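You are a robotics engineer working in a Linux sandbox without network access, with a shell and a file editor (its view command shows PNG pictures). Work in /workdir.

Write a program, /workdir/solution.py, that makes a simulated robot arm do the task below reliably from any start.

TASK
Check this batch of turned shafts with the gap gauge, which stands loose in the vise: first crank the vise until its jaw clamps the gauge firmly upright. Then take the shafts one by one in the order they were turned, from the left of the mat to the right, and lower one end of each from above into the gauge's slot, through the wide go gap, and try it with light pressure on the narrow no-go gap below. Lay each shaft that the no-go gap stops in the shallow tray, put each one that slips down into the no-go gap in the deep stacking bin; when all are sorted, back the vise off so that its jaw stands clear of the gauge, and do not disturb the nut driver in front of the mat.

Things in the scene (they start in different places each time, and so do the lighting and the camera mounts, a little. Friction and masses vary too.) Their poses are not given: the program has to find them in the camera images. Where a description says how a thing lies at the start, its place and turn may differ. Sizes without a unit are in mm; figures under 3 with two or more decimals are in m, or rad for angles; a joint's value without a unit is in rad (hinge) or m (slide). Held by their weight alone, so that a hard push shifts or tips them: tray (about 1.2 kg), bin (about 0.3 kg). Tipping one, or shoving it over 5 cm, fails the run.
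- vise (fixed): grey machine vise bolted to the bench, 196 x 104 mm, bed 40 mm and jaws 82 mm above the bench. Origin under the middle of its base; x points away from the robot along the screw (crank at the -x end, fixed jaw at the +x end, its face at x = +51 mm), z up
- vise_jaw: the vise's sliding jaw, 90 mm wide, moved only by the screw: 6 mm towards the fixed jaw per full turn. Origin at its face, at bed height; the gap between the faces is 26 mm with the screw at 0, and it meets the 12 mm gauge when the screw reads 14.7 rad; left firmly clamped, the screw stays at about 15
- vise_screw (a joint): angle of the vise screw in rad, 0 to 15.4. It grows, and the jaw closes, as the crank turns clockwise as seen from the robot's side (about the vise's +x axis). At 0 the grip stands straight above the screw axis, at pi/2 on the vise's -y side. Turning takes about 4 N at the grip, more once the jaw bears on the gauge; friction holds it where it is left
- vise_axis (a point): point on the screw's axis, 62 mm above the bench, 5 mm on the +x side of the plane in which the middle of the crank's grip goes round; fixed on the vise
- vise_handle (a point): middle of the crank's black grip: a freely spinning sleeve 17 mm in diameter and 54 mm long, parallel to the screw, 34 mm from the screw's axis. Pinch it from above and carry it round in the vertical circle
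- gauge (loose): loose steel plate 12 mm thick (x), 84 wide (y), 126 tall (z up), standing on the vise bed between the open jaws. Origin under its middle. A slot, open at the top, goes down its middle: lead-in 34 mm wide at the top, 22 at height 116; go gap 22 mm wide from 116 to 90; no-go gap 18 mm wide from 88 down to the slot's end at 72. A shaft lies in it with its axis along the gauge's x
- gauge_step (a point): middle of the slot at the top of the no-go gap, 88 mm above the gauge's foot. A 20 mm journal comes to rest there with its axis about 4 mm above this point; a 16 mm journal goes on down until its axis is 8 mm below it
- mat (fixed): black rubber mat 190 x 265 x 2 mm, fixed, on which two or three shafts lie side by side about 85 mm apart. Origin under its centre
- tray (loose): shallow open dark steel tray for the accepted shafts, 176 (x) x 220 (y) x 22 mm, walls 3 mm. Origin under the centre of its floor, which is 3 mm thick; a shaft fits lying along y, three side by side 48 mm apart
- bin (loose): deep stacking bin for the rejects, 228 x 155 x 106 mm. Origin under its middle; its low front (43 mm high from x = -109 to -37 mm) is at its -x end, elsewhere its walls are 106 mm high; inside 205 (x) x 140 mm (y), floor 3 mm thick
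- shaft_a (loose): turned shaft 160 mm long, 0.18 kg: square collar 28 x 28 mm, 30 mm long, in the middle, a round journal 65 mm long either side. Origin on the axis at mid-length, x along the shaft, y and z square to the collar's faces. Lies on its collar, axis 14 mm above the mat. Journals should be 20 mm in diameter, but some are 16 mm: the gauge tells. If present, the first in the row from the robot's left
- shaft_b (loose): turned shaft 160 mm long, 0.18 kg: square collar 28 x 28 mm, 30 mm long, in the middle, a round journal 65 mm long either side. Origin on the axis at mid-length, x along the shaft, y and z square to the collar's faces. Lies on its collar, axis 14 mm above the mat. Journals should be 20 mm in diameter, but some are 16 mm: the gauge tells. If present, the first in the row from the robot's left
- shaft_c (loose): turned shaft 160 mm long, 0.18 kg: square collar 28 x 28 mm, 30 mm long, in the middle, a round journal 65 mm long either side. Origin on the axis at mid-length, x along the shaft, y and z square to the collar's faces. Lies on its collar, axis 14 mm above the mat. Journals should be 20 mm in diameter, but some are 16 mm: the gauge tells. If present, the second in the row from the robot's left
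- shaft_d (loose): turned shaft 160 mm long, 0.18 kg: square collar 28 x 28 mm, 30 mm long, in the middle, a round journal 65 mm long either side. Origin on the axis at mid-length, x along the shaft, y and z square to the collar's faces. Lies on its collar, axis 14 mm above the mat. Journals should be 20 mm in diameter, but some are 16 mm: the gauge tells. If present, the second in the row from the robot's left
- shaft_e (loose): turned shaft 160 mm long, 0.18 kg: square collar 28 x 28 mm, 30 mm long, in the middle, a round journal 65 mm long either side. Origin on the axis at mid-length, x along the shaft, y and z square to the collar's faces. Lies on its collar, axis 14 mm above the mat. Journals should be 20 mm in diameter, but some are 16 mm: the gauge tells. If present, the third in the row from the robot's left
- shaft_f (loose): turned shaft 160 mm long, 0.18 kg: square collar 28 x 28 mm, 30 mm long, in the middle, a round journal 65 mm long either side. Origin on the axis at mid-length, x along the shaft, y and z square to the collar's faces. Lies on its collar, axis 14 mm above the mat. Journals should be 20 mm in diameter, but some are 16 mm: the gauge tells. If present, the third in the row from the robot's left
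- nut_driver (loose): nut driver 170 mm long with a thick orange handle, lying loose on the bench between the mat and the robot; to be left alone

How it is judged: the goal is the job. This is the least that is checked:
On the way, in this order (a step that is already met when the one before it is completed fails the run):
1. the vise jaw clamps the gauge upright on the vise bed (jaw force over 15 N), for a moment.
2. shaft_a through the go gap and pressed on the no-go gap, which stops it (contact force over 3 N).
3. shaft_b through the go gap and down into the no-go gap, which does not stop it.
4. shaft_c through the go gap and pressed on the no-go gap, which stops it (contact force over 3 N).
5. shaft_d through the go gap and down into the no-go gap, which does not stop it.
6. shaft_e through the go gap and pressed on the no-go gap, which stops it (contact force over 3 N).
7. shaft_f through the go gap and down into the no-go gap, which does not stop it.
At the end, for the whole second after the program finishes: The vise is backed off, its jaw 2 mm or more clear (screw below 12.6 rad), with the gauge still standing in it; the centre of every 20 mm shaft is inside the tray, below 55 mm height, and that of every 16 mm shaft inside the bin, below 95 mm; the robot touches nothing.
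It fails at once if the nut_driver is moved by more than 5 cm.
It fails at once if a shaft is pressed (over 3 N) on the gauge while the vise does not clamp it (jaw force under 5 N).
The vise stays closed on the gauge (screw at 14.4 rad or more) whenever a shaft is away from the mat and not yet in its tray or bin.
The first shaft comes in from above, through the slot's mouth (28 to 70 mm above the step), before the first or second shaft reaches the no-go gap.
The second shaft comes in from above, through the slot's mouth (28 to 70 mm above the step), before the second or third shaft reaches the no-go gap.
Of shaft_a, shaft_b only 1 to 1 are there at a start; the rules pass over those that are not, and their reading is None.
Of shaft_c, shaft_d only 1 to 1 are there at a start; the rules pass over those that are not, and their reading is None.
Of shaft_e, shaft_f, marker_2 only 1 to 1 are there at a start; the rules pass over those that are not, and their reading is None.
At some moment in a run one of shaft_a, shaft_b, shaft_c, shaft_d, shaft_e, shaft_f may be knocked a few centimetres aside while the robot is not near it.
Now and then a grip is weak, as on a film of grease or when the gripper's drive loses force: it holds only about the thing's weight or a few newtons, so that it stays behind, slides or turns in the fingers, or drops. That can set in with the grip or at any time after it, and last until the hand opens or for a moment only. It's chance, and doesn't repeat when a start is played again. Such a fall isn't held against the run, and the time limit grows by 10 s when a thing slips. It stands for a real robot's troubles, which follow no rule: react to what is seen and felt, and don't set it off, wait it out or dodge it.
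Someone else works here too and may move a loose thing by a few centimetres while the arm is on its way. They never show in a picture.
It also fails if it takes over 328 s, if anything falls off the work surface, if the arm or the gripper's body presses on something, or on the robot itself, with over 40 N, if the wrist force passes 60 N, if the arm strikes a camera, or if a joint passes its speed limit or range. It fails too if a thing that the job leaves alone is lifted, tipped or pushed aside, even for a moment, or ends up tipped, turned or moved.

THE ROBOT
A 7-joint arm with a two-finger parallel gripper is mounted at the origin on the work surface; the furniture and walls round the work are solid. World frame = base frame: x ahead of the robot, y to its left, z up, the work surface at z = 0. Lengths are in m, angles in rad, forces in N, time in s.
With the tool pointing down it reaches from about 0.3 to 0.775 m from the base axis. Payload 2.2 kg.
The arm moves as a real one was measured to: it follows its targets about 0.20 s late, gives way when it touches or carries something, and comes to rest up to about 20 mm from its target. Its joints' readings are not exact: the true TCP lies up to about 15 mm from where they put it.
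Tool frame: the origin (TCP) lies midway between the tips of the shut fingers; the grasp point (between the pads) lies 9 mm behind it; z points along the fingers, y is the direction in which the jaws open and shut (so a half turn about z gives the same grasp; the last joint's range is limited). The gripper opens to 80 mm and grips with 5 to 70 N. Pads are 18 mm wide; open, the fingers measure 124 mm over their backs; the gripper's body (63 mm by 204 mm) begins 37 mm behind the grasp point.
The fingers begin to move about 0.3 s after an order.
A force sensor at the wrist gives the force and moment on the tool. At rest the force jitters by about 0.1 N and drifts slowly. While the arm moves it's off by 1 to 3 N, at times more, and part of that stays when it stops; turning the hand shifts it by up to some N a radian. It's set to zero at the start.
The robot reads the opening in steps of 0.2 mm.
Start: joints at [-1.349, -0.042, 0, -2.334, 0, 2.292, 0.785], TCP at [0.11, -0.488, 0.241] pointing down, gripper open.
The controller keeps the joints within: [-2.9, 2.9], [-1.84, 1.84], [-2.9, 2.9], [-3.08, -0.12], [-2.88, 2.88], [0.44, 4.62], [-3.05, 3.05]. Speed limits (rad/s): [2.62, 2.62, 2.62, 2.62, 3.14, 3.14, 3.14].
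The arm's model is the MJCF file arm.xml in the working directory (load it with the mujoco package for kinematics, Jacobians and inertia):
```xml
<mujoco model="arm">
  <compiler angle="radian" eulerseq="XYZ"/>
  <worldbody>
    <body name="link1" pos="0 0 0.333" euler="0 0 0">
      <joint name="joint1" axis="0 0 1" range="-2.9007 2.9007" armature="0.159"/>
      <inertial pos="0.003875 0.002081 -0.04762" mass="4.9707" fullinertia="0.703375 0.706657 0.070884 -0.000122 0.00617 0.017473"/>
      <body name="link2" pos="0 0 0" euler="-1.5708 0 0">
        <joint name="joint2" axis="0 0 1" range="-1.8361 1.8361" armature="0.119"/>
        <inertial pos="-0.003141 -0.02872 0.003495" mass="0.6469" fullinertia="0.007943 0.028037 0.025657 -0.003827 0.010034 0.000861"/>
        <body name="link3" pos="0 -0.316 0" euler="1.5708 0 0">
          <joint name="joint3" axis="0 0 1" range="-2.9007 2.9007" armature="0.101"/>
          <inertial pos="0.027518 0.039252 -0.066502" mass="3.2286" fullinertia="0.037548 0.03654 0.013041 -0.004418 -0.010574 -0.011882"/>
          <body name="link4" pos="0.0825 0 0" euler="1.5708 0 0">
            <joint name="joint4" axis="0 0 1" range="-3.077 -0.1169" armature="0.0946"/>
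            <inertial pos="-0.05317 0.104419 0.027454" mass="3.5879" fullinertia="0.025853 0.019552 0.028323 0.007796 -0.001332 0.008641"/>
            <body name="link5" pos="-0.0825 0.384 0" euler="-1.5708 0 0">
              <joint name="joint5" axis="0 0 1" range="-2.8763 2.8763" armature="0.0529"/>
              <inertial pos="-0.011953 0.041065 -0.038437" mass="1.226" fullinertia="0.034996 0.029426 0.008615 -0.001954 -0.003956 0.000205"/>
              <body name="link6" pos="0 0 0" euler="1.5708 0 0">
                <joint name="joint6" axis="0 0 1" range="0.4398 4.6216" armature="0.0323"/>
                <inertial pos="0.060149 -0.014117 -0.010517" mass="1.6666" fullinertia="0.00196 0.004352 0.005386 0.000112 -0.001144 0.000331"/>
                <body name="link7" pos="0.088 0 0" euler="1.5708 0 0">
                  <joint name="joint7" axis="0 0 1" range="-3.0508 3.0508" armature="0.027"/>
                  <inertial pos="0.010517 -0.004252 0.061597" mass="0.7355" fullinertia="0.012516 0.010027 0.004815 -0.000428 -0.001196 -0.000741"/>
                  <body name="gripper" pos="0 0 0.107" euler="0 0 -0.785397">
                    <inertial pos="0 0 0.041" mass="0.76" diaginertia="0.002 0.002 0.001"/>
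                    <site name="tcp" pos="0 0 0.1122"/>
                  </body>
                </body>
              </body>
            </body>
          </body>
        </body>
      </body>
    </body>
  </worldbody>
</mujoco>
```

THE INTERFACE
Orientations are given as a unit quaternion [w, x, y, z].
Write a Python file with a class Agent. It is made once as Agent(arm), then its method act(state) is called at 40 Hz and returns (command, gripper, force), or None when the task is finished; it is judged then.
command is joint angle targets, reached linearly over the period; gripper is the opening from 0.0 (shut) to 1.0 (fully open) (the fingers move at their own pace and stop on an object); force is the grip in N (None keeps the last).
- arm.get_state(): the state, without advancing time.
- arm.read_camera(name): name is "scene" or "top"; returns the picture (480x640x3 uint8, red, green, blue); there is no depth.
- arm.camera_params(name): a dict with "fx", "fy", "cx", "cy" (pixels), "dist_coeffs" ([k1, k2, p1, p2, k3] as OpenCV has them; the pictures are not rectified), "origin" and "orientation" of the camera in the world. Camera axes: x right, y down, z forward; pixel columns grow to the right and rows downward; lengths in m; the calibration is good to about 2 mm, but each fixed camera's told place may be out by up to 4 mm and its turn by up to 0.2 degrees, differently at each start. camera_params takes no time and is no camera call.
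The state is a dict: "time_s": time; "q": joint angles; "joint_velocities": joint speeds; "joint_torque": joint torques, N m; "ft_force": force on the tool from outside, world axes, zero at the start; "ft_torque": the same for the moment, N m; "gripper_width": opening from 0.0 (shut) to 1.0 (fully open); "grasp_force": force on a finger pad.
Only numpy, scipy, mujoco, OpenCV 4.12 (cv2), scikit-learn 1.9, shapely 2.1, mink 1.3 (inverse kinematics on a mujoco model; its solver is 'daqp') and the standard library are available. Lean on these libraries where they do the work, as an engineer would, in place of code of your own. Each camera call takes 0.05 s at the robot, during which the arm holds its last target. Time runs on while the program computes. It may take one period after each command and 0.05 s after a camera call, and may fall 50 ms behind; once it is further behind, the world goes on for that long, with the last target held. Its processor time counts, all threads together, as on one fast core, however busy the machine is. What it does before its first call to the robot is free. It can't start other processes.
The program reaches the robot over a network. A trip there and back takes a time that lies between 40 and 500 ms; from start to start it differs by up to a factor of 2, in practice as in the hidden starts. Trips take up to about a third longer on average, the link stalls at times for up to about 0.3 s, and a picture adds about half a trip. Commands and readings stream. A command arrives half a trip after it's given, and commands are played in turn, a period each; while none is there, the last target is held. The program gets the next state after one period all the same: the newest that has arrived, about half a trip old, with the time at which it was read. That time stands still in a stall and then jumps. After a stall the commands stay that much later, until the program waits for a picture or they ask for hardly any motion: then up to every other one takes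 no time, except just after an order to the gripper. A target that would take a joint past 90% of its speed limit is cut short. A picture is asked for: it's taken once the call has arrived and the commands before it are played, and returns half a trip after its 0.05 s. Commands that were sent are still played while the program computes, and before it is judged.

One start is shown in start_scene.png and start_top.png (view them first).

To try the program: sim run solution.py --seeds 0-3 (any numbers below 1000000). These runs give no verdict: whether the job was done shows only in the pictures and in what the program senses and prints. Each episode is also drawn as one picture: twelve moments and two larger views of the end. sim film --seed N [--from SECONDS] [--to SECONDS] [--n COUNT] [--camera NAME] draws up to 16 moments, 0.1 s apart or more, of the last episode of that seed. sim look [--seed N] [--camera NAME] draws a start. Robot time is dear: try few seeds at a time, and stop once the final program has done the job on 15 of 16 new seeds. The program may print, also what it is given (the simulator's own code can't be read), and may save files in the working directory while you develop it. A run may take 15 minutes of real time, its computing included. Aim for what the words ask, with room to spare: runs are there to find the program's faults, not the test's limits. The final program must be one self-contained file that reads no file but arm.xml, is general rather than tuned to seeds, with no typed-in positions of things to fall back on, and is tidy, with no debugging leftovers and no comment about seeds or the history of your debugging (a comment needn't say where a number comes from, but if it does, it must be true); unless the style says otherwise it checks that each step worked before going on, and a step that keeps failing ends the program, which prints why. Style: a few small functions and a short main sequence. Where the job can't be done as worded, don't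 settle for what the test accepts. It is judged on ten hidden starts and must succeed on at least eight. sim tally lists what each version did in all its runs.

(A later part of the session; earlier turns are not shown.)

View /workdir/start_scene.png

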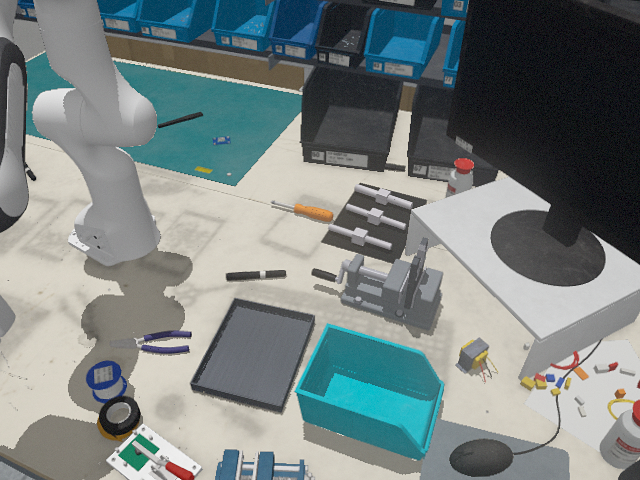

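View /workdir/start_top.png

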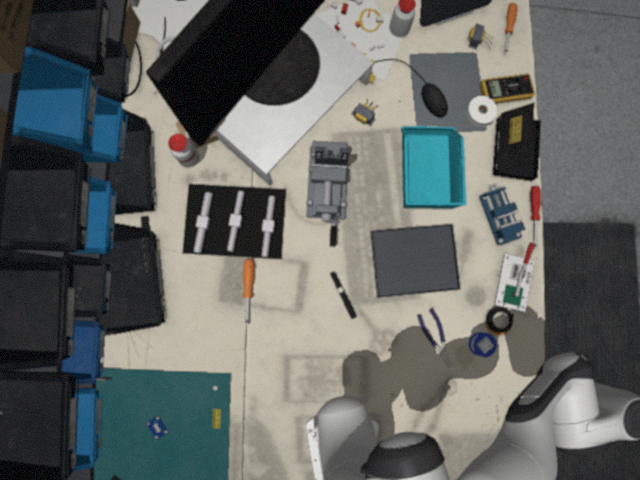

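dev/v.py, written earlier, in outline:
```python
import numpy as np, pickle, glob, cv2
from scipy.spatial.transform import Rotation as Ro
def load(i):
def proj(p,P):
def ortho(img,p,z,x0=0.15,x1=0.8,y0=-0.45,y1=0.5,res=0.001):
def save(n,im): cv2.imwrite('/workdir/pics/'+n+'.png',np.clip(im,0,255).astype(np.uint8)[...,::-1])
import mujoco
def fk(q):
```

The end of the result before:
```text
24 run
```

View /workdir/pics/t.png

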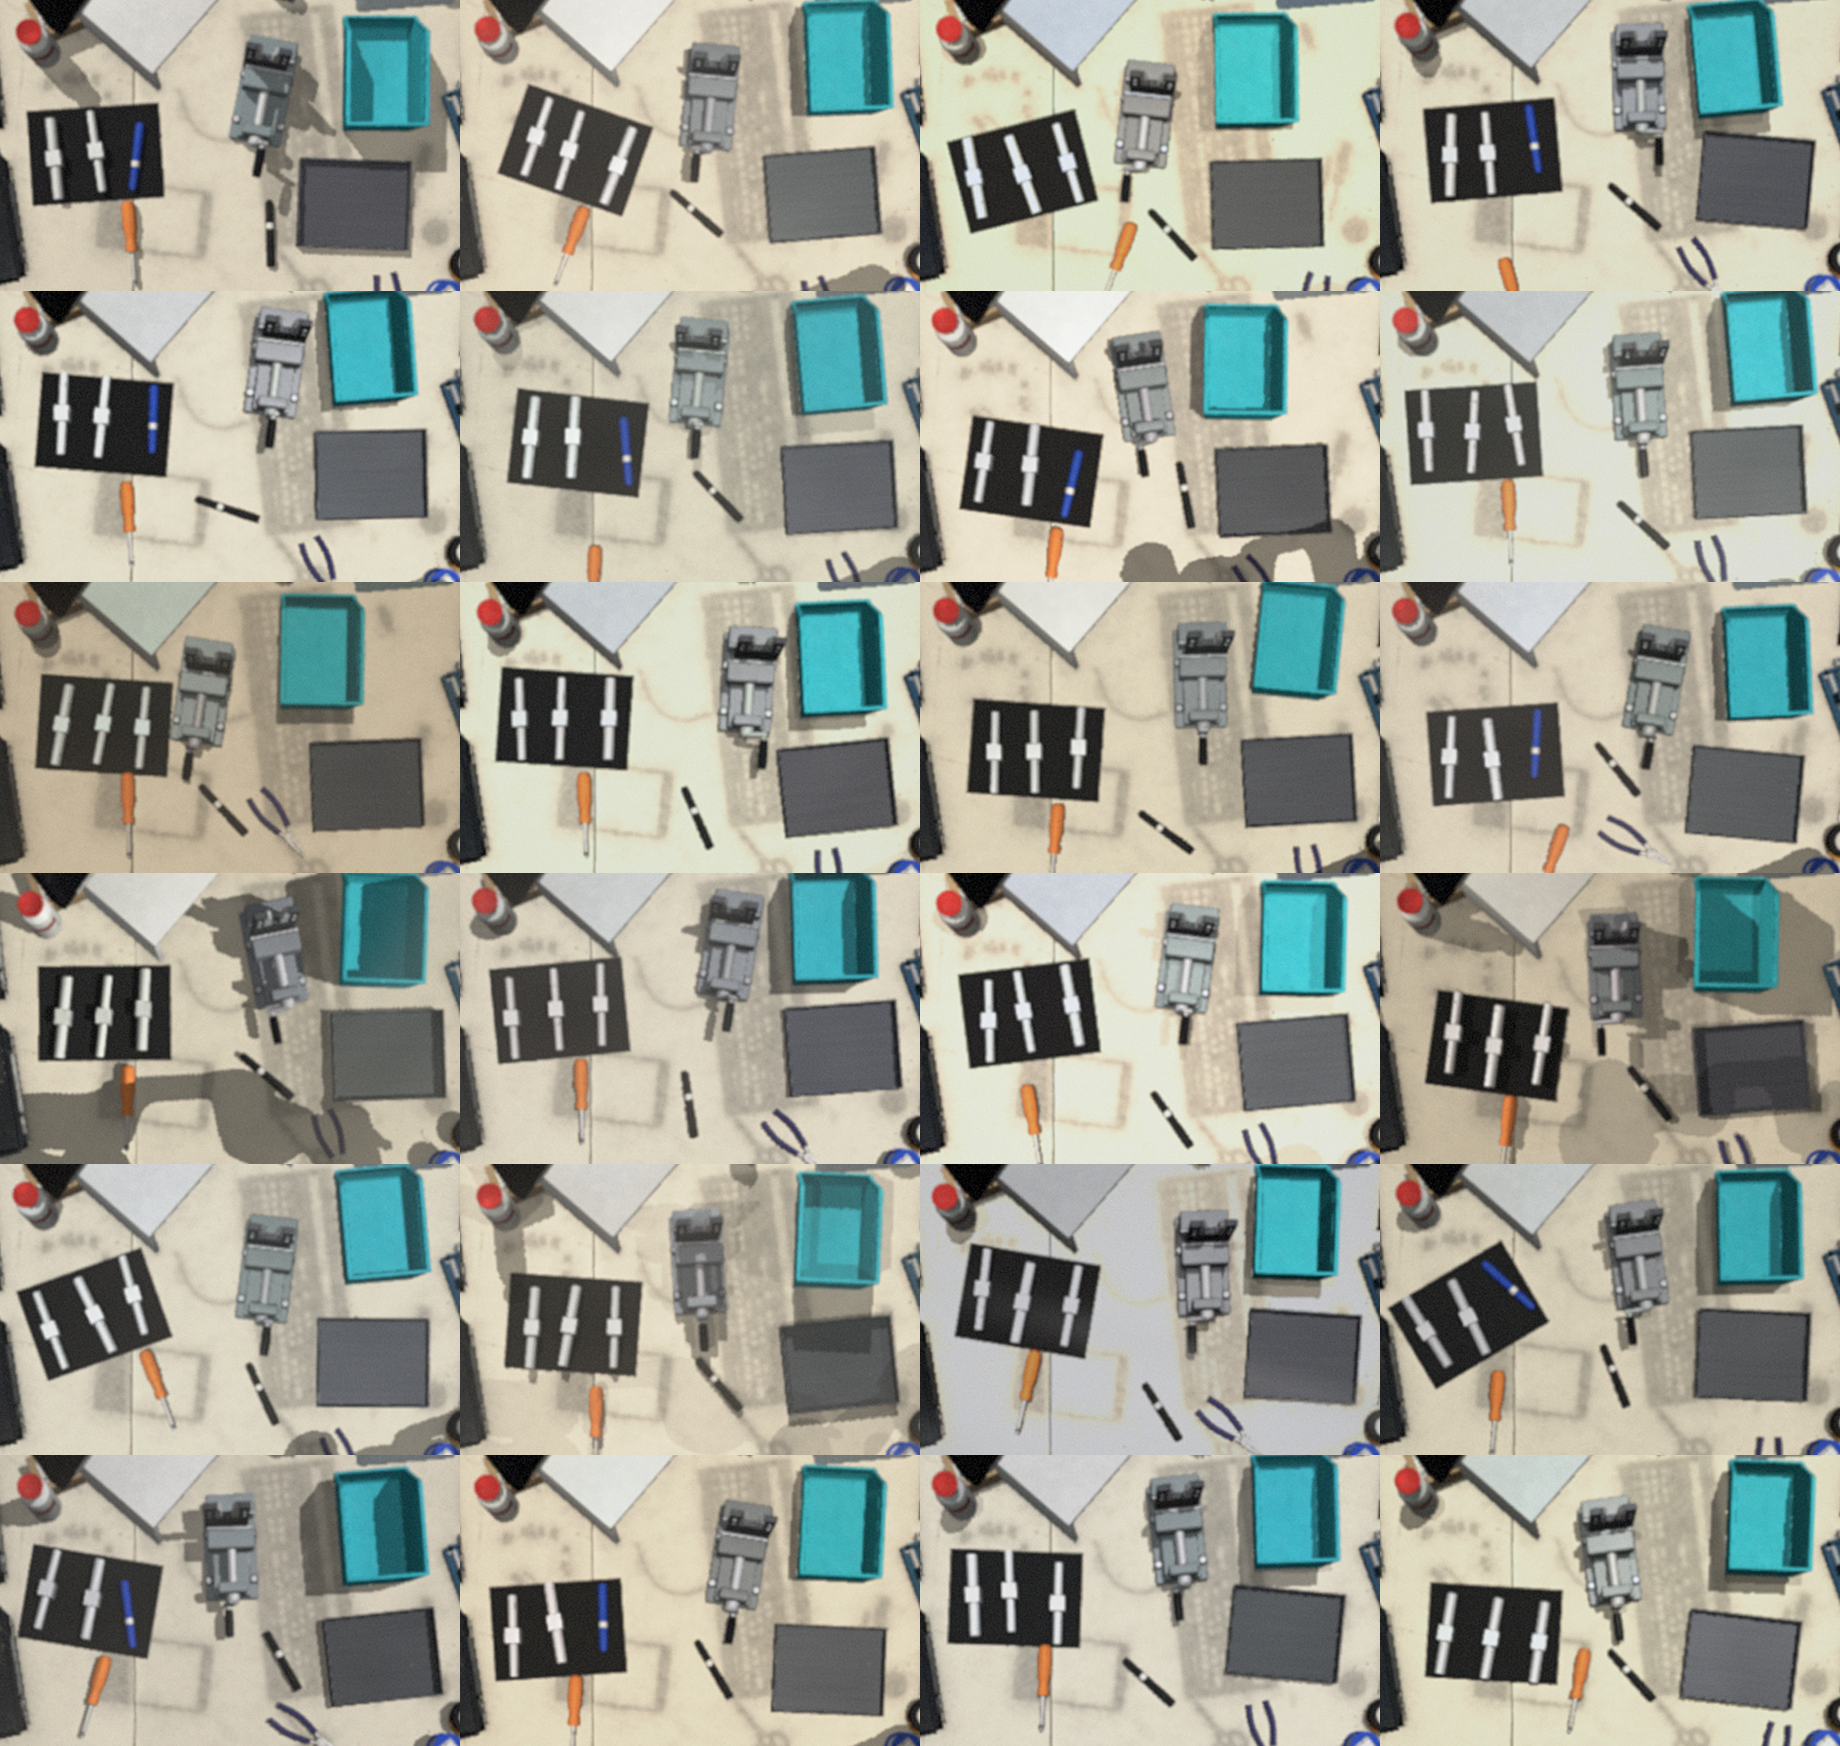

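```bash
cd /workdir; cat > dev/p1.py <<'E'
"""Sort turned shafts with a gap gauge that is clamped in a vise.

A pose is [x, y, z, yaw, pitch, roll] in the world. The hand's pose is that of its grasp point;
with all angles zero it points down and its jaws close along y. Steps that move the arm are
generators that yield one joint command per period.
"""
import itertools
from collections import deque

import cv2
import mink
import mujoco
import numpy as np
from scipy.spatial.transform import Rotation

MM = 1e-3
DT = 1 / 40


class Fault(Exception):
    """A step did not work."""


# ---------------------------------------------------------------- shapes

def vec(x=0., y=0., z=0., yaw=0., pitch=0., roll=0.):
    return np.array([x, y, z, yaw, pitch, roll])


def rotation(pose):
    return Rotation.from_euler('ZYX', pose[..., 3:]).as_matrix()


def to_world(pose, points):
    return points @ np.swapaxes(rotation(pose), -1, -2) + pose[..., None, :3]


def to_local(pose, points):
    return (points - pose[:3]) @ rotation(pose)


def shifted(pose, offset):
    """The pose moved along its own axes, with the offset's angles added to its own."""
    return pose + np.concatenate([offset[..., :3] @ rotation(pose).T, offset[..., 3:]], -1)


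def grid(*axes):
    return np.array(list(itertools.product(*axes)), float)


class Shape:
    """Boxes (x0, x1, y0, y1, z0, z1) and rods along x (x0, x1, z, radius), given in mm.

    tone is +1 for a thing that looks bright and -1 for one that looks dark, at the spots given.
    """

    def __init__(self, boxes=(), rods=(), tone=0, spots=((0, 0, 0),)):
        self.boxes = np.reshape(boxes, (-1, 3, 2)) * MM
        self.rods = np.reshape(rods, (-1, 4)) * MM
        self.tone, self.spots = tone, np.array(spots) * MM
        hulls = [[(x0, x1), (-r, r), (z - r, z + r)] for x0, x1, z, r in self.rods]
        self.solids = np.concatenate([self.boxes, np.reshape(hulls, (-1, 3, 2))])

    def lines(self, eye):
        """End points of the boxes' edges and of the rods' outlines as seen from the eye."""
        for box in self.boxes:
            for a, b in itertools.combinations(grid(*box), 2):
                if np.count_nonzero(a != b) == 1:
                    yield a, b
        for x0, x1, z, r in self.rods:
            side = np.cross([1, 0, 0], eye - [0, 0, z])
            side *= r / np.linalg.norm(side)
            a, b = np.array([x0, 0, z]), np.array([x1, 0, z])
            yield from ((a + side, b + side), (a - side, b - side))
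            yield from ((a - side, a + side), (b - side, b + side))

    def edges(self, eye, spacing):
        """Points on the lines that the shape's own boxes do not hide, and the lines' directions."""
        points, tangents = [], []
        for a, b in self.lines(eye):
            length = np.linalg.norm(b - a)
            n = max(1, round(length / spacing))
            points.extend(a + np.outer((np.arange(n) + .5) / n, b - a))
            tangents.extend([(b - a) / length] * n)
        points, tangents = np.array(points), np.array(tangents)
        cores = self.boxes + [.3 * MM, -.3 * MM]
        hits = (cores - points[:, None, :, None]) / (eye - points)[:, None, :, None]
        near, far = hits.min(3).max(2), hits.max(3).min(2)
        seen = ~((near < far) & (far > 0)).any(1)
        return points[seen], tangents[seen]

    def distance(self, points):
        """Signed distance of points, in the shape's frame, from the shape."""
        d = np.abs(points[..., None, :] - self.solids.mean(2)) - np.ptp(self.solids, axis=2) / 2
        return (np.linalg.norm(np.maximum(d, 0), axis=-1) + np.minimum(d.max(-1), 0)).min(-1)


def open_box(x, y, height, wall):
    return [(-x, x, -y, wall - y, 0, height), (-x, x, y - wall, y, 0, height),
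            (-x, wall - x, -y, y, 0, height), (x - wall, x, -y, y, 0, height)]


MAT = Shape([(-95, 95, -132.5, 132.5, 0, 2)])
TRAY = Shape(open_box(88, 110, 22, 3))
BIN = Shape([(-114, 50, -77, -70, 0, 106), (-114, 50, 70, 77, 0, 106), (-114, -104, -77, 77, 0, 106),
             (50, 109, -74, -70, 0, 75), (50, 109, 70, 74, 0, 75), (103, 109, -74, 74, 0, 43)])
VISE = Shape([(-97, 97, -51, 51, 0, 14), (-92, 93, -36, 36, 14, 40), (51, 92, -45, 45, 40, 82),
              (-90, -72, -26, 26, 40, 78)], [(-72, -10, 62, 8)])
JAW = Shape([(-8, 39, -45, 45, 40, 82)])
GAUGE = Shape([(-6, 6, -42, 42, 42, 72), (-6, 6, -42, -12, 72, 126), (-6, 6, 12, 42, 72, 126)],
              tone=-1, spots=grid([-6], [-38, -20, 20, 38], [55, 70, 85]))
GRIP = Shape(rods=[(-27, 27, 0, 8.5)], tone=-1, spots=grid(range(-22, 23, 11), [0], [0]))
SHAFTS = [Shape([(-15, 15, -14, 14, -14, 14)], [(-80, -15, 0, r), (15, 80, 0, r)],
                tone=1, spots=grid(range(-72, 73, 12), [0], [0])) for r in (8, 10)]
PADS = Shape([(-9, 9, -8.5, 8.5, -9, 9), (-9, 9, 8.5, 14, -9, 9), (-9, 9, -14, -8.5, -9, 9)],
             tone=-1, spots=grid([9], [-5, 0, 5], [-5, 0, 5]))
PALM = np.array([(-31.5, 31.5), (-102, 102), (37, 110)]) * MM

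CRANK_RADIUS = 34 * MM
CRANK_CENTRE = vec(x=-143 * MM, z=62 * MM)
GAUGE_FOOT = vec(x=45 * MM, z=40 * MM)


def crank_offset(angle):
    return np.multiply.outer(np.cos(angle), vec(z=CRANK_RADIUS)) - np.multiply.outer(
        np.sin(angle), vec(y=CRANK_RADIUS))


# ---------------------------------------------------------------- vision

class View:
    """A picture with its camera; `hidden` lists convex point sets that block the sight."""

    def __init__(self, image, camera, hidden=()):
        self.camera, self.eye = camera, np.array(camera['origin'])
        self.axes = Rotation.from_quat(camera['orientation'], scalar_first=True).as_matrix()
        self.image = image.astype(np.float32)
        self.image /= np.percentile(self.image[::4, ::4].mean(2), 85)
        smooth = cv2.GaussianBlur(self.image, (0, 0), .6)
        gx, gy = cv2.Sobel(smooth, -1, 1, 0) / 8, cv2.Sobel(smooth, -1, 0, 1) / 8
        clear = np.ones(image.shape[:2], np.float32)
        for points in hidden:
            cv2.fillConvexPoly(clear, cv2.convexHull(self.project(points).astype(np.int32)), 0)
        mean = np.full((1, 3), 1 / 3)
        self.cues = cv2.merge([cv2.transform(a, mean) for a in (gx * gx, gx * gy, gy * gy)] + [clear])

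    def project(self, points):
        c = self.camera
        local = (points - self.eye) @ self.axes
        xy = local[..., :2] / local[..., 2:]
        xy = xy * (1 + c['dist_coeffs'][0] * (xy * xy).sum(-1, keepdims=True))
        return (xy * [c['fx'], c['fy']] + [c['cx'], c['cy']]).astype(np.float32)

    def sample(self, layer, points):
        return cv2.remap(layer, self.project(points), None, cv2.INTER_LINEAR)

    def score(self, shape, outline, poses):
        """For each pose, how well the picture shows the shape's edges and its tone."""
        points, tangents = outline
        uv = self.project(to_world(poses, points))
        du, dv = np.moveaxis(self.project(to_world(poses, points + MM * tangents)) - uv, -1, 0)
        xx, xy, yy, clear = np.moveaxis(cv2.remap(self.cues, uv, None, cv2.INTER_LINEAR), -1, 0)
        across = np.sqrt(np.abs(xx * dv * dv - 2 * xy * du * dv + yy * du * du) / (du * du + dv * dv))
        score = (clear * (across / (across + .07) - .2)).mean(1)
        if shape.tone:
            spots = to_world(poses, shape.spots)
            grey = np.minimum(self.sample(self.image, spots).min(-1), .6) - .3
            score += .4 * shape.tone * (grey * self.sample(self.cues, spots)[..., 3]).mean(1)
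        return score


def scorer(views, shape, pose):
    """A function that rates poses of the shape near the given one."""
    spacing = max(4 * MM, np.ptp(shape.solids) / 25)
    outlines = [shape.edges(to_local(pose, view.eye), spacing) for view in views]
    return lambda poses: np.mean([v.score(shape, o, poses) for v, o in zip(views, outlines)], 0)


def fit(views, shape, pose, span):
    """The best pose within +-span of the given one, along its own axes, and its score."""
    rate = scorer(views, shape, pose)
    step = np.where(span > 0, vec(3 * MM, 3 * MM, 3 * MM, .04, .04, .04), 0)
    offsets = grid(*[np.arange(-int(s / d), int(s / d) + 1) * d if d else [0] for s, d in zip(span, step)])
    around = grid(*[(-d, 0, d) if d else [0] for d in step])
    best = offsets[rate(shifted(pose, offsets)).argmax()]
    for scale in (.6, .4, .3, .2, .1, .05):
        offsets = best + scale * around
        scores = rate(shifted(pose, offsets))
        best = offsets[scores.argmax()]
    return shifted(pose, best), scores.max()


def plan_view(view, centre, half, cell):
    """The picture mapped onto a level square round the centre, and the points of that square."""
    steps = np.arange(-half, half, cell)
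    points = np.stack(np.meshgrid(steps, steps, [0], indexing='ij'), -1)[:, :, 0] + centre
    return view.sample(view.image, points), points


def match_patches(feature, cell, patches, yaws):
    """Best yaw at each cell for rectangles (half length, half width, value), and its misfit."""
    n = int(np.hypot(*patches[0][:2]) / cell)
    u, v = np.mgrid[-n:n + 1, -n:n + 1] * cell
    misfits = []
    for yaw in yaws:
        x, y = np.abs(u * np.cos(yaw) + v * np.sin(yaw)), np.abs(v * np.cos(yaw) - u * np.sin(yaw))
        template, used = np.zeros((2, *u.shape), np.float32)
        for half_x, half_y, value in patches:
            inside = (x < half_x) & (y < half_y)
            template[inside], used[inside] = value, 1
        misfits.append((cv2.filter2D(feature ** 2, -1, used) - 2 * cv2.filter2D(feature, -1, template)
                        + (template ** 2).sum()) / used.sum())
    return yaws[np.argmin(misfits, 0)], np.min(misfits, 0)


def cyan(image):
    return np.clip(2.5 * (image[..., 1:].min(-1) - image[..., 0]) / (image[..., 1] + .1), 0, 1)


def grey(image):
    return np.minimum(image.mean(-1), 1)


def find_rectangle(view, name, half_x, half_y, height, feature, inside, outside):
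    """Rough pose of a large thing, searched for all over the arm's reach."""
    cell, rim = 4 * MM, 14 * MM
    image, points = plan_view(view, [.5, 0, height], .56, cell)
    patches = [(half_x + rim, half_y + rim, outside), (half_x, half_y, inside)]
    yaw, misfit = match_patches(feature(image), cell, patches, np.arange(-.78, .79, .06))
    reach = np.hypot(points[..., 0], points[..., 1])
    misfit[(reach < .33) | (reach > .76) | (points[..., 0] < .25)] = np.inf
    at = np.unravel_index(misfit.argmin(), misfit.shape)
    return vec(*points[at][:2], yaw=yaw[at])


def find_shafts(top, mat):
    """Rough poses of the bright bars on the mat, from the robot's left to its right."""
    cell = 2 * MM
    image, points = plan_view(top, mat[:3] + [0, 0, 14 * MM], .25, cell)
    patches = [(80 * MM, 22 * MM, .1), (80 * MM, 9 * MM, .7), (15 * MM, 14 * MM, .7)]
    yaw, misfit = match_patches(np.minimum(image.min(-1), .7), cell, patches, mat[3] + np.arange(-.6, .61, .06))
    misfit[MAT.distance(to_local(mat, points)) > 20 * MM] = np.inf
    shafts = []
    while misfit.min() < .05:
        at = np.unravel_index(misfit.argmin(), misfit.shape)
        shafts.append(vec(*points[at], yaw[at]))
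        print('misfit', misfit.min())
        misfit[SHAFTS[1].distance(to_local(shafts[-1], points)) < 12 * MM] = np.inf
    print('next', misfit.min())
    return sorted(shafts, key=lambda shaft: -to_local(mat, shaft[:3])[1])
E
cd dev; cat > t1.py <<'E'
from v import load,save
from p1 import *
import time,pickle
np.set_printoptions(precision=1,suppress=True,linewidth=170)
def draw(im,view,shape,pose,k,col=(255,0,0)):
    P,_=shape.edges(to_local(pose,view.eye),.005)
    for a in (view.project(to_world(pose,P))+.5)*k-.5: cv2.circle(im,tuple(a.round().astype(int)),1 if k>3 else 0,col,-1)
U=vec(1e3,1e3,1e3,100,100,100)
if __name__=='__main__':
  ims=[];res=[]
  for i in range(32):
    d=load(i); t=time.process_time(); top,sc=[View(d[c][0],d[c+'_p']) for c in('top','scene')]
    mat=find_rectangle(top,'mat',.095,.1325,0,lambda im:cv2.morphologyEx(grey(im),cv2.MORPH_OPEN,np.ones((9,9))),.15,.85)
    tray=find_rectangle(top,'',.088,.11,.015,grey,.4,.85)
    vise=find_rectangle(top,'',.098,.052,.04,grey,.55,.9)
    bin_=find_rectangle(top,'',.114,.0775,.08,cyan,1,0)
    sp=vec(.015,.015,0,.13)
    R={};out=''
    for n,s,p in(('mat',MAT,mat),('vise',VISE,vise),('tray',TRAY,tray),('bin',BIN,bin_)):
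        a,sa=fit([top],s,p,sp); b,sb=fit([sc],s,a,vec(.015,.015,0,.04)); R[n]=(s,a,b)
        out+=f' {n} {((a-p)*U)[[0,1,3]]} {sa:.2f} {((b-a)*U)[[0,1,3]]} {sb:.2f}'
    import io,contextlib; o=io.StringIO()
    with contextlib.redirect_stdout(o): S=find_shafts(top,R['mat'][1])
    print(i,out,'%.1fs'%(time.process_time()-t),[round(float(l.split()[1]),3) for l in o.getvalue().splitlines()])
    im=cv2.resize(d['top'][0],None,fx=2,fy=2)
    for s,a,b in R.values(): draw(im,top,s,a,2)
    for s in S: draw(im,top,SHAFTS[1],fit([top],SHAFTS[1],s,vec(.006,.003,0,.04))[0],2)
    ims.append(im[200:640,300:1000]);res.append({k:v[1:] for k,v in R.items()})
  pickle.dump(res,open('../data/fit.pkl','wb'))
  save('t',np.vstack([np.hstack(ims[i:i+3]) for i in (16,20,23,27)]))
E
OMP_NUM_THREADS=1 python t1.py
```

View /workdir/pics/t.png

```text
0  mat [0.1 0.6 2.6] 0.56 [-5.9  1.7  1.2] 0.58 vise [ 6.3 -3.9 -1.6] 0.21 [20.1 12.1 -1.4] 0.06 tray [-1.2  0.8 -0.2] 0.41 [-3.7  0.8 -0.2] 0.42 bin [ 7.7 -1.2 -3.4] 0.22 [-2.   2.5  2.8] 0.19 1.4s [0.023, 0.025, 0.1]
1  mat [-1.2 -0.1 -3. ] 0.55 [ 1.9 -0.5  1.6] 0.39 vise [-19.6   7.2 -15. ] 0.10 [17.9  4.8  3.2] 0.05 tray [1.3 2.  3.4] 0.41 [ 1.9 -1.1 -0.8] 0.44 bin [13.9  1.6 -2.4] 0.30 [ 1.4 -3.   1.4] 0.24 1.3s [0.023, 0.031, 0.097]
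2  mat [-1.1  0.5  1. ] 0.55 [-10.9   7.2  -4.4] 0.36 vise [-14.5  -5.4   1.8] 0.12 [14.1 -4.8 -4.8] 0.05 tray [1.2 1.3 2.8] 0.43 [-6.5  2.1  0.2] 0.34 bin [13.7 -4.4  0. ] 0.22 [-0.1 12.6  1.8] 0.16 1.3s [0.025, 0.04, 0.097]
3  mat [-0.1  1.7  2.2] 0.55 [ 3.9 -5.5  0.6] 0.56 vise [ 0.4 11.7 -3. ] 0.08 [ 7.9  3.1 -1. ] -0.05 tray [-2.6  1.8 -0.4] 0.41 [ 7.  -8.5 -0.2] 0.39 bin [6.8 6.4 2. ] 0.17 [  7.3 -11.7  -6.4] 0.12 1.4s [0.019, 0.022, 0.027, 0.099]
4  mat [1.  1.4 0.2] 0.56 [-3.  -0.5  0.6] 0.41 vise [ 8.9 -2.2  0.6] 0.14 [-17.9  12.8   0.2] 0.01 tray [-0.8  1.2  4.2] 0.45 [ 1.6 -5.2  0.8] 0.41 bin [2.7 6.8 0.4] 0.27 [ 7.4 -5.5  0.4] 0.21 1.3s [0.018, 0.023, 0.094]
5  mat [ 0.7 -2.1  1.2] 0.54 [-1.4  2.3 -2. ] 0.29 vise [-2.  -5.1  0.6] 0.10 [3.  1.6 7.6] 0.04 tray [-2.2 -0.4  1.2] 0.38 [ 1.1  0.6 -0.8] 0.39 bin [ 9.4  2.9 -3.8] 0.24 [ 0.4 -0.5  3. ] 0.20 1.3s [0.028, 0.041, 0.08]
6  mat [ 1.5 -0.1  0.6] 0.56 [ 0.1 -1.6 -0.8] 0.42 vise [  9.7 -19.4 -14.2] 0.13 [-20.2  -9.6  -8.4] -0.00 tray [-1.6  1.3  2.8] 0.45 [ 3.3 -6.  -0.2] 0.45 bin [6.2 7.3 1.4] 0.25 [ 5. -7. -2.] 0.16 1.3s [0.019, 0.02, 0.025, 0.097]
7  mat [-0.3 -1.9  0.6] 0.56 [-2.7 -0.2  0.2] 0.56 vise [ 9.3 -8.1  5. ] 0.19 [13.6  1.4  0. ] 0.02 tray [ 1.  -0.8 -0.4] 0.43 [-2.3 -1.9  0.2] 0.40 bin [ 6.7  5.5 -0.2] 0.28 [-2.4 -5.7 -0.8] 0.15 1.4s [0.027, 0.028, 0.03, 0.101]
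8  mat [0.7 1.2 0.6] 0.55 [ 0.6 -0.4  0.2] 0.60 vise [-18.4  -5.1   0. ] 0.08 [ 8.1 17.1 -1.4] 0.02 tray [-0.7  0.6  2.6] 0.34 [-0.2 -1.  -0.8] 0.30 bin [18.3  3.8 -0.2] 0.19 [ 1.6 -1.7 -0.6] 0.15 1.3s [0.02, 0.028, 0.092]
9  mat [ 0.4 -1.6  2.4] 0.54 [0.2 4.7 0.8] 0.46 vise [-2.  -6.4  2.8] 0.08 [-7.7 -2.6  6. ] -0.00 tray [-1.8  0.5  2.6] 0.41 [ 1.1 -0.1 -0.2] 0.35 bin [13.3  6.1  2.2] 0.20 [ 2.8  8.2 -5.6] 0.09 1.2s [0.036, 0.037, 0.051]
10  mat [-1.8 -0.1  1.6] 0.56 [ 4.6 -2.1 -1.2] 0.46 vise [-15.   -1.8   6.2] 0.06 [14.3 -9.7 -0.4] 0.06 tray [ 0.1 -0.6  2.8] 0.45 [ 5.9 -3.1  0.2] 0.41 bin [6.8 4.3 1.4] 0.25 [ 8.3 -1.5  2. ] 0.17 1.2s [0.021, 0.035, 0.036, 0.108]
11  mat [ 0.3 -0.1  3.2] 0.56 [-8.8  4.3  0. ] 0.59 vise [-15.2 -15.6  -3.8] 0.13 [11.3 10.7  2.4] 0.02 tray [-3.3  2.5 -2.4] 0.39 [-4.4 -0.5  0.4] 0.40 bin [ 6.   3.9 -3.2] 0.24 [-4.9 -0.6 -0.2] 0.17 1.2s [0.02, 0.027, 0.102]
12  mat [ 1.6  1.1 -2. ] 0.55 [ 0.5 -8.3  0. ] 0.41 vise [ 7.1 -5.8  6.4] 0.15 [-14.2 -10.1   2.2] -0.00 tray [-0.1 -0.5  3. ] 0.42 [ 3.7 -8.3 -0.6] 0.44 bin [ 6.6 10.8 -3.6] 0.24 [  5.  -13.1  -1.4] 0.13 1.3s [0.025, 0.026, 0.099]
13  mat [1.2 0.9 0.4] 0.54 [-3.   1.1  0.8] 0.49 vise [-4.3 -6.   0.8] 0.09 [13.3 -3.   0.8] 0.03 tray [-0.9  2.1  0. ] 0.39 [-1.8 -0.3 -0.2] 0.42 bin [ 4.4  7.5 -1.2] 0.21 [-1.  -3.1 -1.2] 0.14 1.3s [0.047, 0.048, 0.08]
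14  mat [-0.4 -2.1 -2.8] 0.55 [ 0.5 -1.9  0.8] 0.52 vise [14.5 -6.3  6.6] 0.09 [ 18.6 -17.   -7.8] 0.02 tray [ 0.1  3.2 -1. ] 0.38 [ 0.4 -5.2 -1. ] 0.27 bin [17.5  3.6 -0.6] 0.21 [-2.1 -5.5 -0.2] 0.11 1.3s [0.02, 0.033, 0.098]
15  mat [0.4 1.2 0.6] 0.53 [ 1.5 -2.3 -0.4] 0.51 vise [ 5.1 -2.5  1. ] 0.05 [ 3.8 -9.5  1. ] 0.09 tray [ 0.3 -0.1 -0.4] 0.39 [ 3.  -5.5 -0.4] 0.43 bin [4.6 8.4 2.2] 0.23 [-1.1 -9.5 -6.2] 0.15 1.3s [0.032, 0.034, 0.037, 0.096]
16  mat [-1.9  0.7 -0.2] 0.53 [ 0.   3.  -1.6] 0.33 vise [ 2.7 -2.8  0.2] 0.05 [-3.6 18.6  0.4] -0.01 tray [-2.1  0.   4.6] 0.40 [ 5.4 -3.4  0. ] 0.39 bin [13.3  5.9 -1.6] 0.23 [ 4.1 -3.7  0.6] 0.22 1.3s [0.026, 0.031, 0.035, 0.083]
17  mat [-0.4  0.5 -1.2] 0.56 [4.4 5.2 0.4] 0.45 vise [  4.5 -14.6   5.8] 0.09 [-15.9   9.4  -1.8] 0.00 tray [ 0.1 -0.9 -0.6] 0.43 [ 6.9  4.  -0.4] 0.44 bin [ 7.   1.8 -1. ] 0.23 [ 6.3  2.9 -0.6] 0.21 1.3s [0.021, 0.023, 0.031, 0.092]
18  mat [ 0.4  1.  -1.2] 0.55 [ 2.9 -6.2 -0.2] 0.56 vise [-2.2  3.6  7. ] 0.18 [ 5.9 -7.6  1.2] 0.14 tray [-1.  -0.2  0. ] 0.44 [ 2.7 -9.2 -0.4] 0.40 bin [10.5  4.2 -0.4] 0.22 [  0.7 -15.2   2.8] 0.15 1.3s [0.018, 0.021, 0.021, 0.089]
19  mat [0.6 1.8 1.2] 0.53 [-6.8 -7.6  0.4] 0.58 vise [ 8.2 -8.7 -3.8] 0.14 [ 14.2 -12.3   2.2] 0.06 tray [-0.  -0.1  3. ] 0.44 [-6.8 -9.8 -0.6] 0.41 bin [16.  10.6  0. ] 0.24 [-4.4 -4.9  0.4] 0.17 1.3s [0.036, 0.047, 0.078]
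20  mat [0.6 0.  1.6] 0.56 [ 0.6  2.4 -0.6] 0.48 vise [ 7.2 -9.9 -0.4] 0.06 [ 10.2 -11.3  -2.2] 0.06 tray [ 2.2 -1.6  0.2] 0.26 [-3.   6.1  2.8] 0.29 bin [12.4  1.  -5. ] 0.18 [-3.2 14.4  1.4] 0.17 1.3s [0.022, 0.035, 0.042, 0.074]
21  mat [-2.1  1.1 -1.8] 0.53 [-7.2  2.4 -0.6] 0.47 vise [ 7.1 -5.8  4.2] 0.08 [-10.8  15.    7. ] -0.03 tray [0.6 0.5 1.8] 0.40 [-3.9 -3.8  0.4] 0.40 bin [11.6  4.  -3.6] 0.20 [-5.8 -3.1 -1.6] 0.14 1.3s [0.035, 0.036, 0.037, 0.096]
22  mat [ 0.2 -1.8  0.4] 0.57 [-4.5  1.2  0. ] 0.46 vise [-3.2 -6.9 -1.8] 0.09 [  2.1 -17.9  -0.8] 0.08 tray [1.1 1.6 2.8] 0.43 [-0.6 -0.4  0.2] 0.40 bin [ 7.2  5.8 -4.8] 0.24 [0.2 0.4 4. ] 0.15 1.2s [0.018, 0.021, 0.031, 0.098]
23  mat [-0.7 -1.9 -2.2] 0.54 [-3.   4.7  0.8] 0.53 vise [-18.6 -11.1 -10. ] 0.03 [17.3  8.8  3.4] -0.06 tray [ 1.4 -1.6  1.8] 0.30 [-1.   1.3  0.8] 0.31 bin [14.   1.2 -7.4] 0.17 [-5.6  5.4  4.8] 0.17 1.3s [0.024, 0.025, 0.036, 0.09]
24  mat [ 0.4  0.2 -1.8] 0.55 [-0.8 -1.9  0.4] 0.53 vise [-4.5  3.1  0.2] 0.21 [ 3.5 -3.3  0.2] 0.27 tray [-1.8 -0.8 -0.6] 0.42 [ 3.  -4.1  0. ] 0.44 bin [7.8 8.2 0. ] 0.20 [ 1.4 -6.5 -4.2] 0.09 1.2s [0.028, 0.028, 0.035, 0.092]
25  mat [-0.5 -1.6 -0.2] 0.51 [ 3.2 -1.9 -1.6] 0.57 vise [6.4 3.  5.8] 0.21 [ 4.5 -4.7 -0.6] 0.21 tray [-1.5 -0.5 -1.2] 0.28 [ 0.6 -3.7 -0.6] 0.28 bin [16.2 -0.8 -1.2] 0.18 [-3.2 -0.5  2.6] 0.16 1.3s [0.032, 0.035, 0.035, 0.097]
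26  mat [-0.9  1.5  0.4] 0.56 [  2.8 -12.7   0. ] 0.40 vise [ 5.7 -8.3 -5.6] 0.13 [-5.7  0.   3.6] -0.00 tray [-3.3  0.8  0. ] 0.42 [  6.4 -10.9  -0.4] 0.44 bin [ 5.9  8.6 -6.8] 0.27 [  3.9 -11.2   3.6] 0.21 1.2s [0.022, 0.025, 0.036, 0.098]
27  mat [-0.8 -0.1 -0.4] 0.56 [0.4 2.  0. ] 0.50 vise [ 7.9 -9.6 -7. ] 0.08 [-20.  -18.4   3.2] 0.02 tray [0.  0.1 2.4] 0.40 [ 1.2  1.  -0.8] 0.41 bin [ 8.6  4.7 -5.6] 0.23 [-0.7 -0.8  0.6] 0.20 1.2s [0.028, 0.031, 0.071]
28  mat [-0.  -0.1  1.2] 0.54 [8.2 3.6 0.2] 0.55 vise [ 7.   9.9 -1.2] 0.08 [  0.1 -14.6  -5. ] -0.02 tray [-0.3  0.3 -0.8] 0.40 [6.9 3.5 0. ] 0.38 bin [6.1 8.  0.4] 0.22 [ 9.4  8.1 -3.6] 0.10 1.2s [0.032, 0.038, 0.083]
29  mat [-0.2  0.6  1.2] 0.54 [ 7.7 -4.4 -0.8] 0.58 vise [-3.   2.7  3. ] 0.22 [ 6.5 -7.4 -1.8] 0.23 tray [-1.5 -0.7  2. ] 0.44 [ 5.6 -7.6 -1. ] 0.41 bin [16.5  5.3  2.6] 0.25 [ 6.6 -9.7 -0.8] 0.19 1.3s [0.026, 0.035, 0.092]
30  mat [-1.6 -1.6  2.6] 0.55 [-2.4 -1.  -0.4] 0.52 vise [14.6 -4.3  8.6] 0.07 [ 17.8 -16.9  -8. ] 0.04 tray [-1.7 -0.2  3. ] 0.40 [ 0.4 -4.3 -0.6] 0.36 bin [ 6.8  4.2 -5.2] 0.20 [0.1 5.9 0.6] 0.13 1.3s [0.021, 0.024, 0.035, 0.074]
31  mat [-0.5  1.2 -0.6] 0.56 [-8.6 -0.6  1. ] 0.51 vise [-2.2 -2.3  1. ] 0.10 [-7.1 -5.9  3.8] -0.00 tray [-4.5  0.2  1.2] 0.42 [-3.8 -4.7 -0.6] 0.35 bin [ 7.1  2.1 -6.6] 0.20 [-2.9 -2.4  1.8] 0.17 1.3s [0.026, 0.026, 0.03, 0.108]
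```

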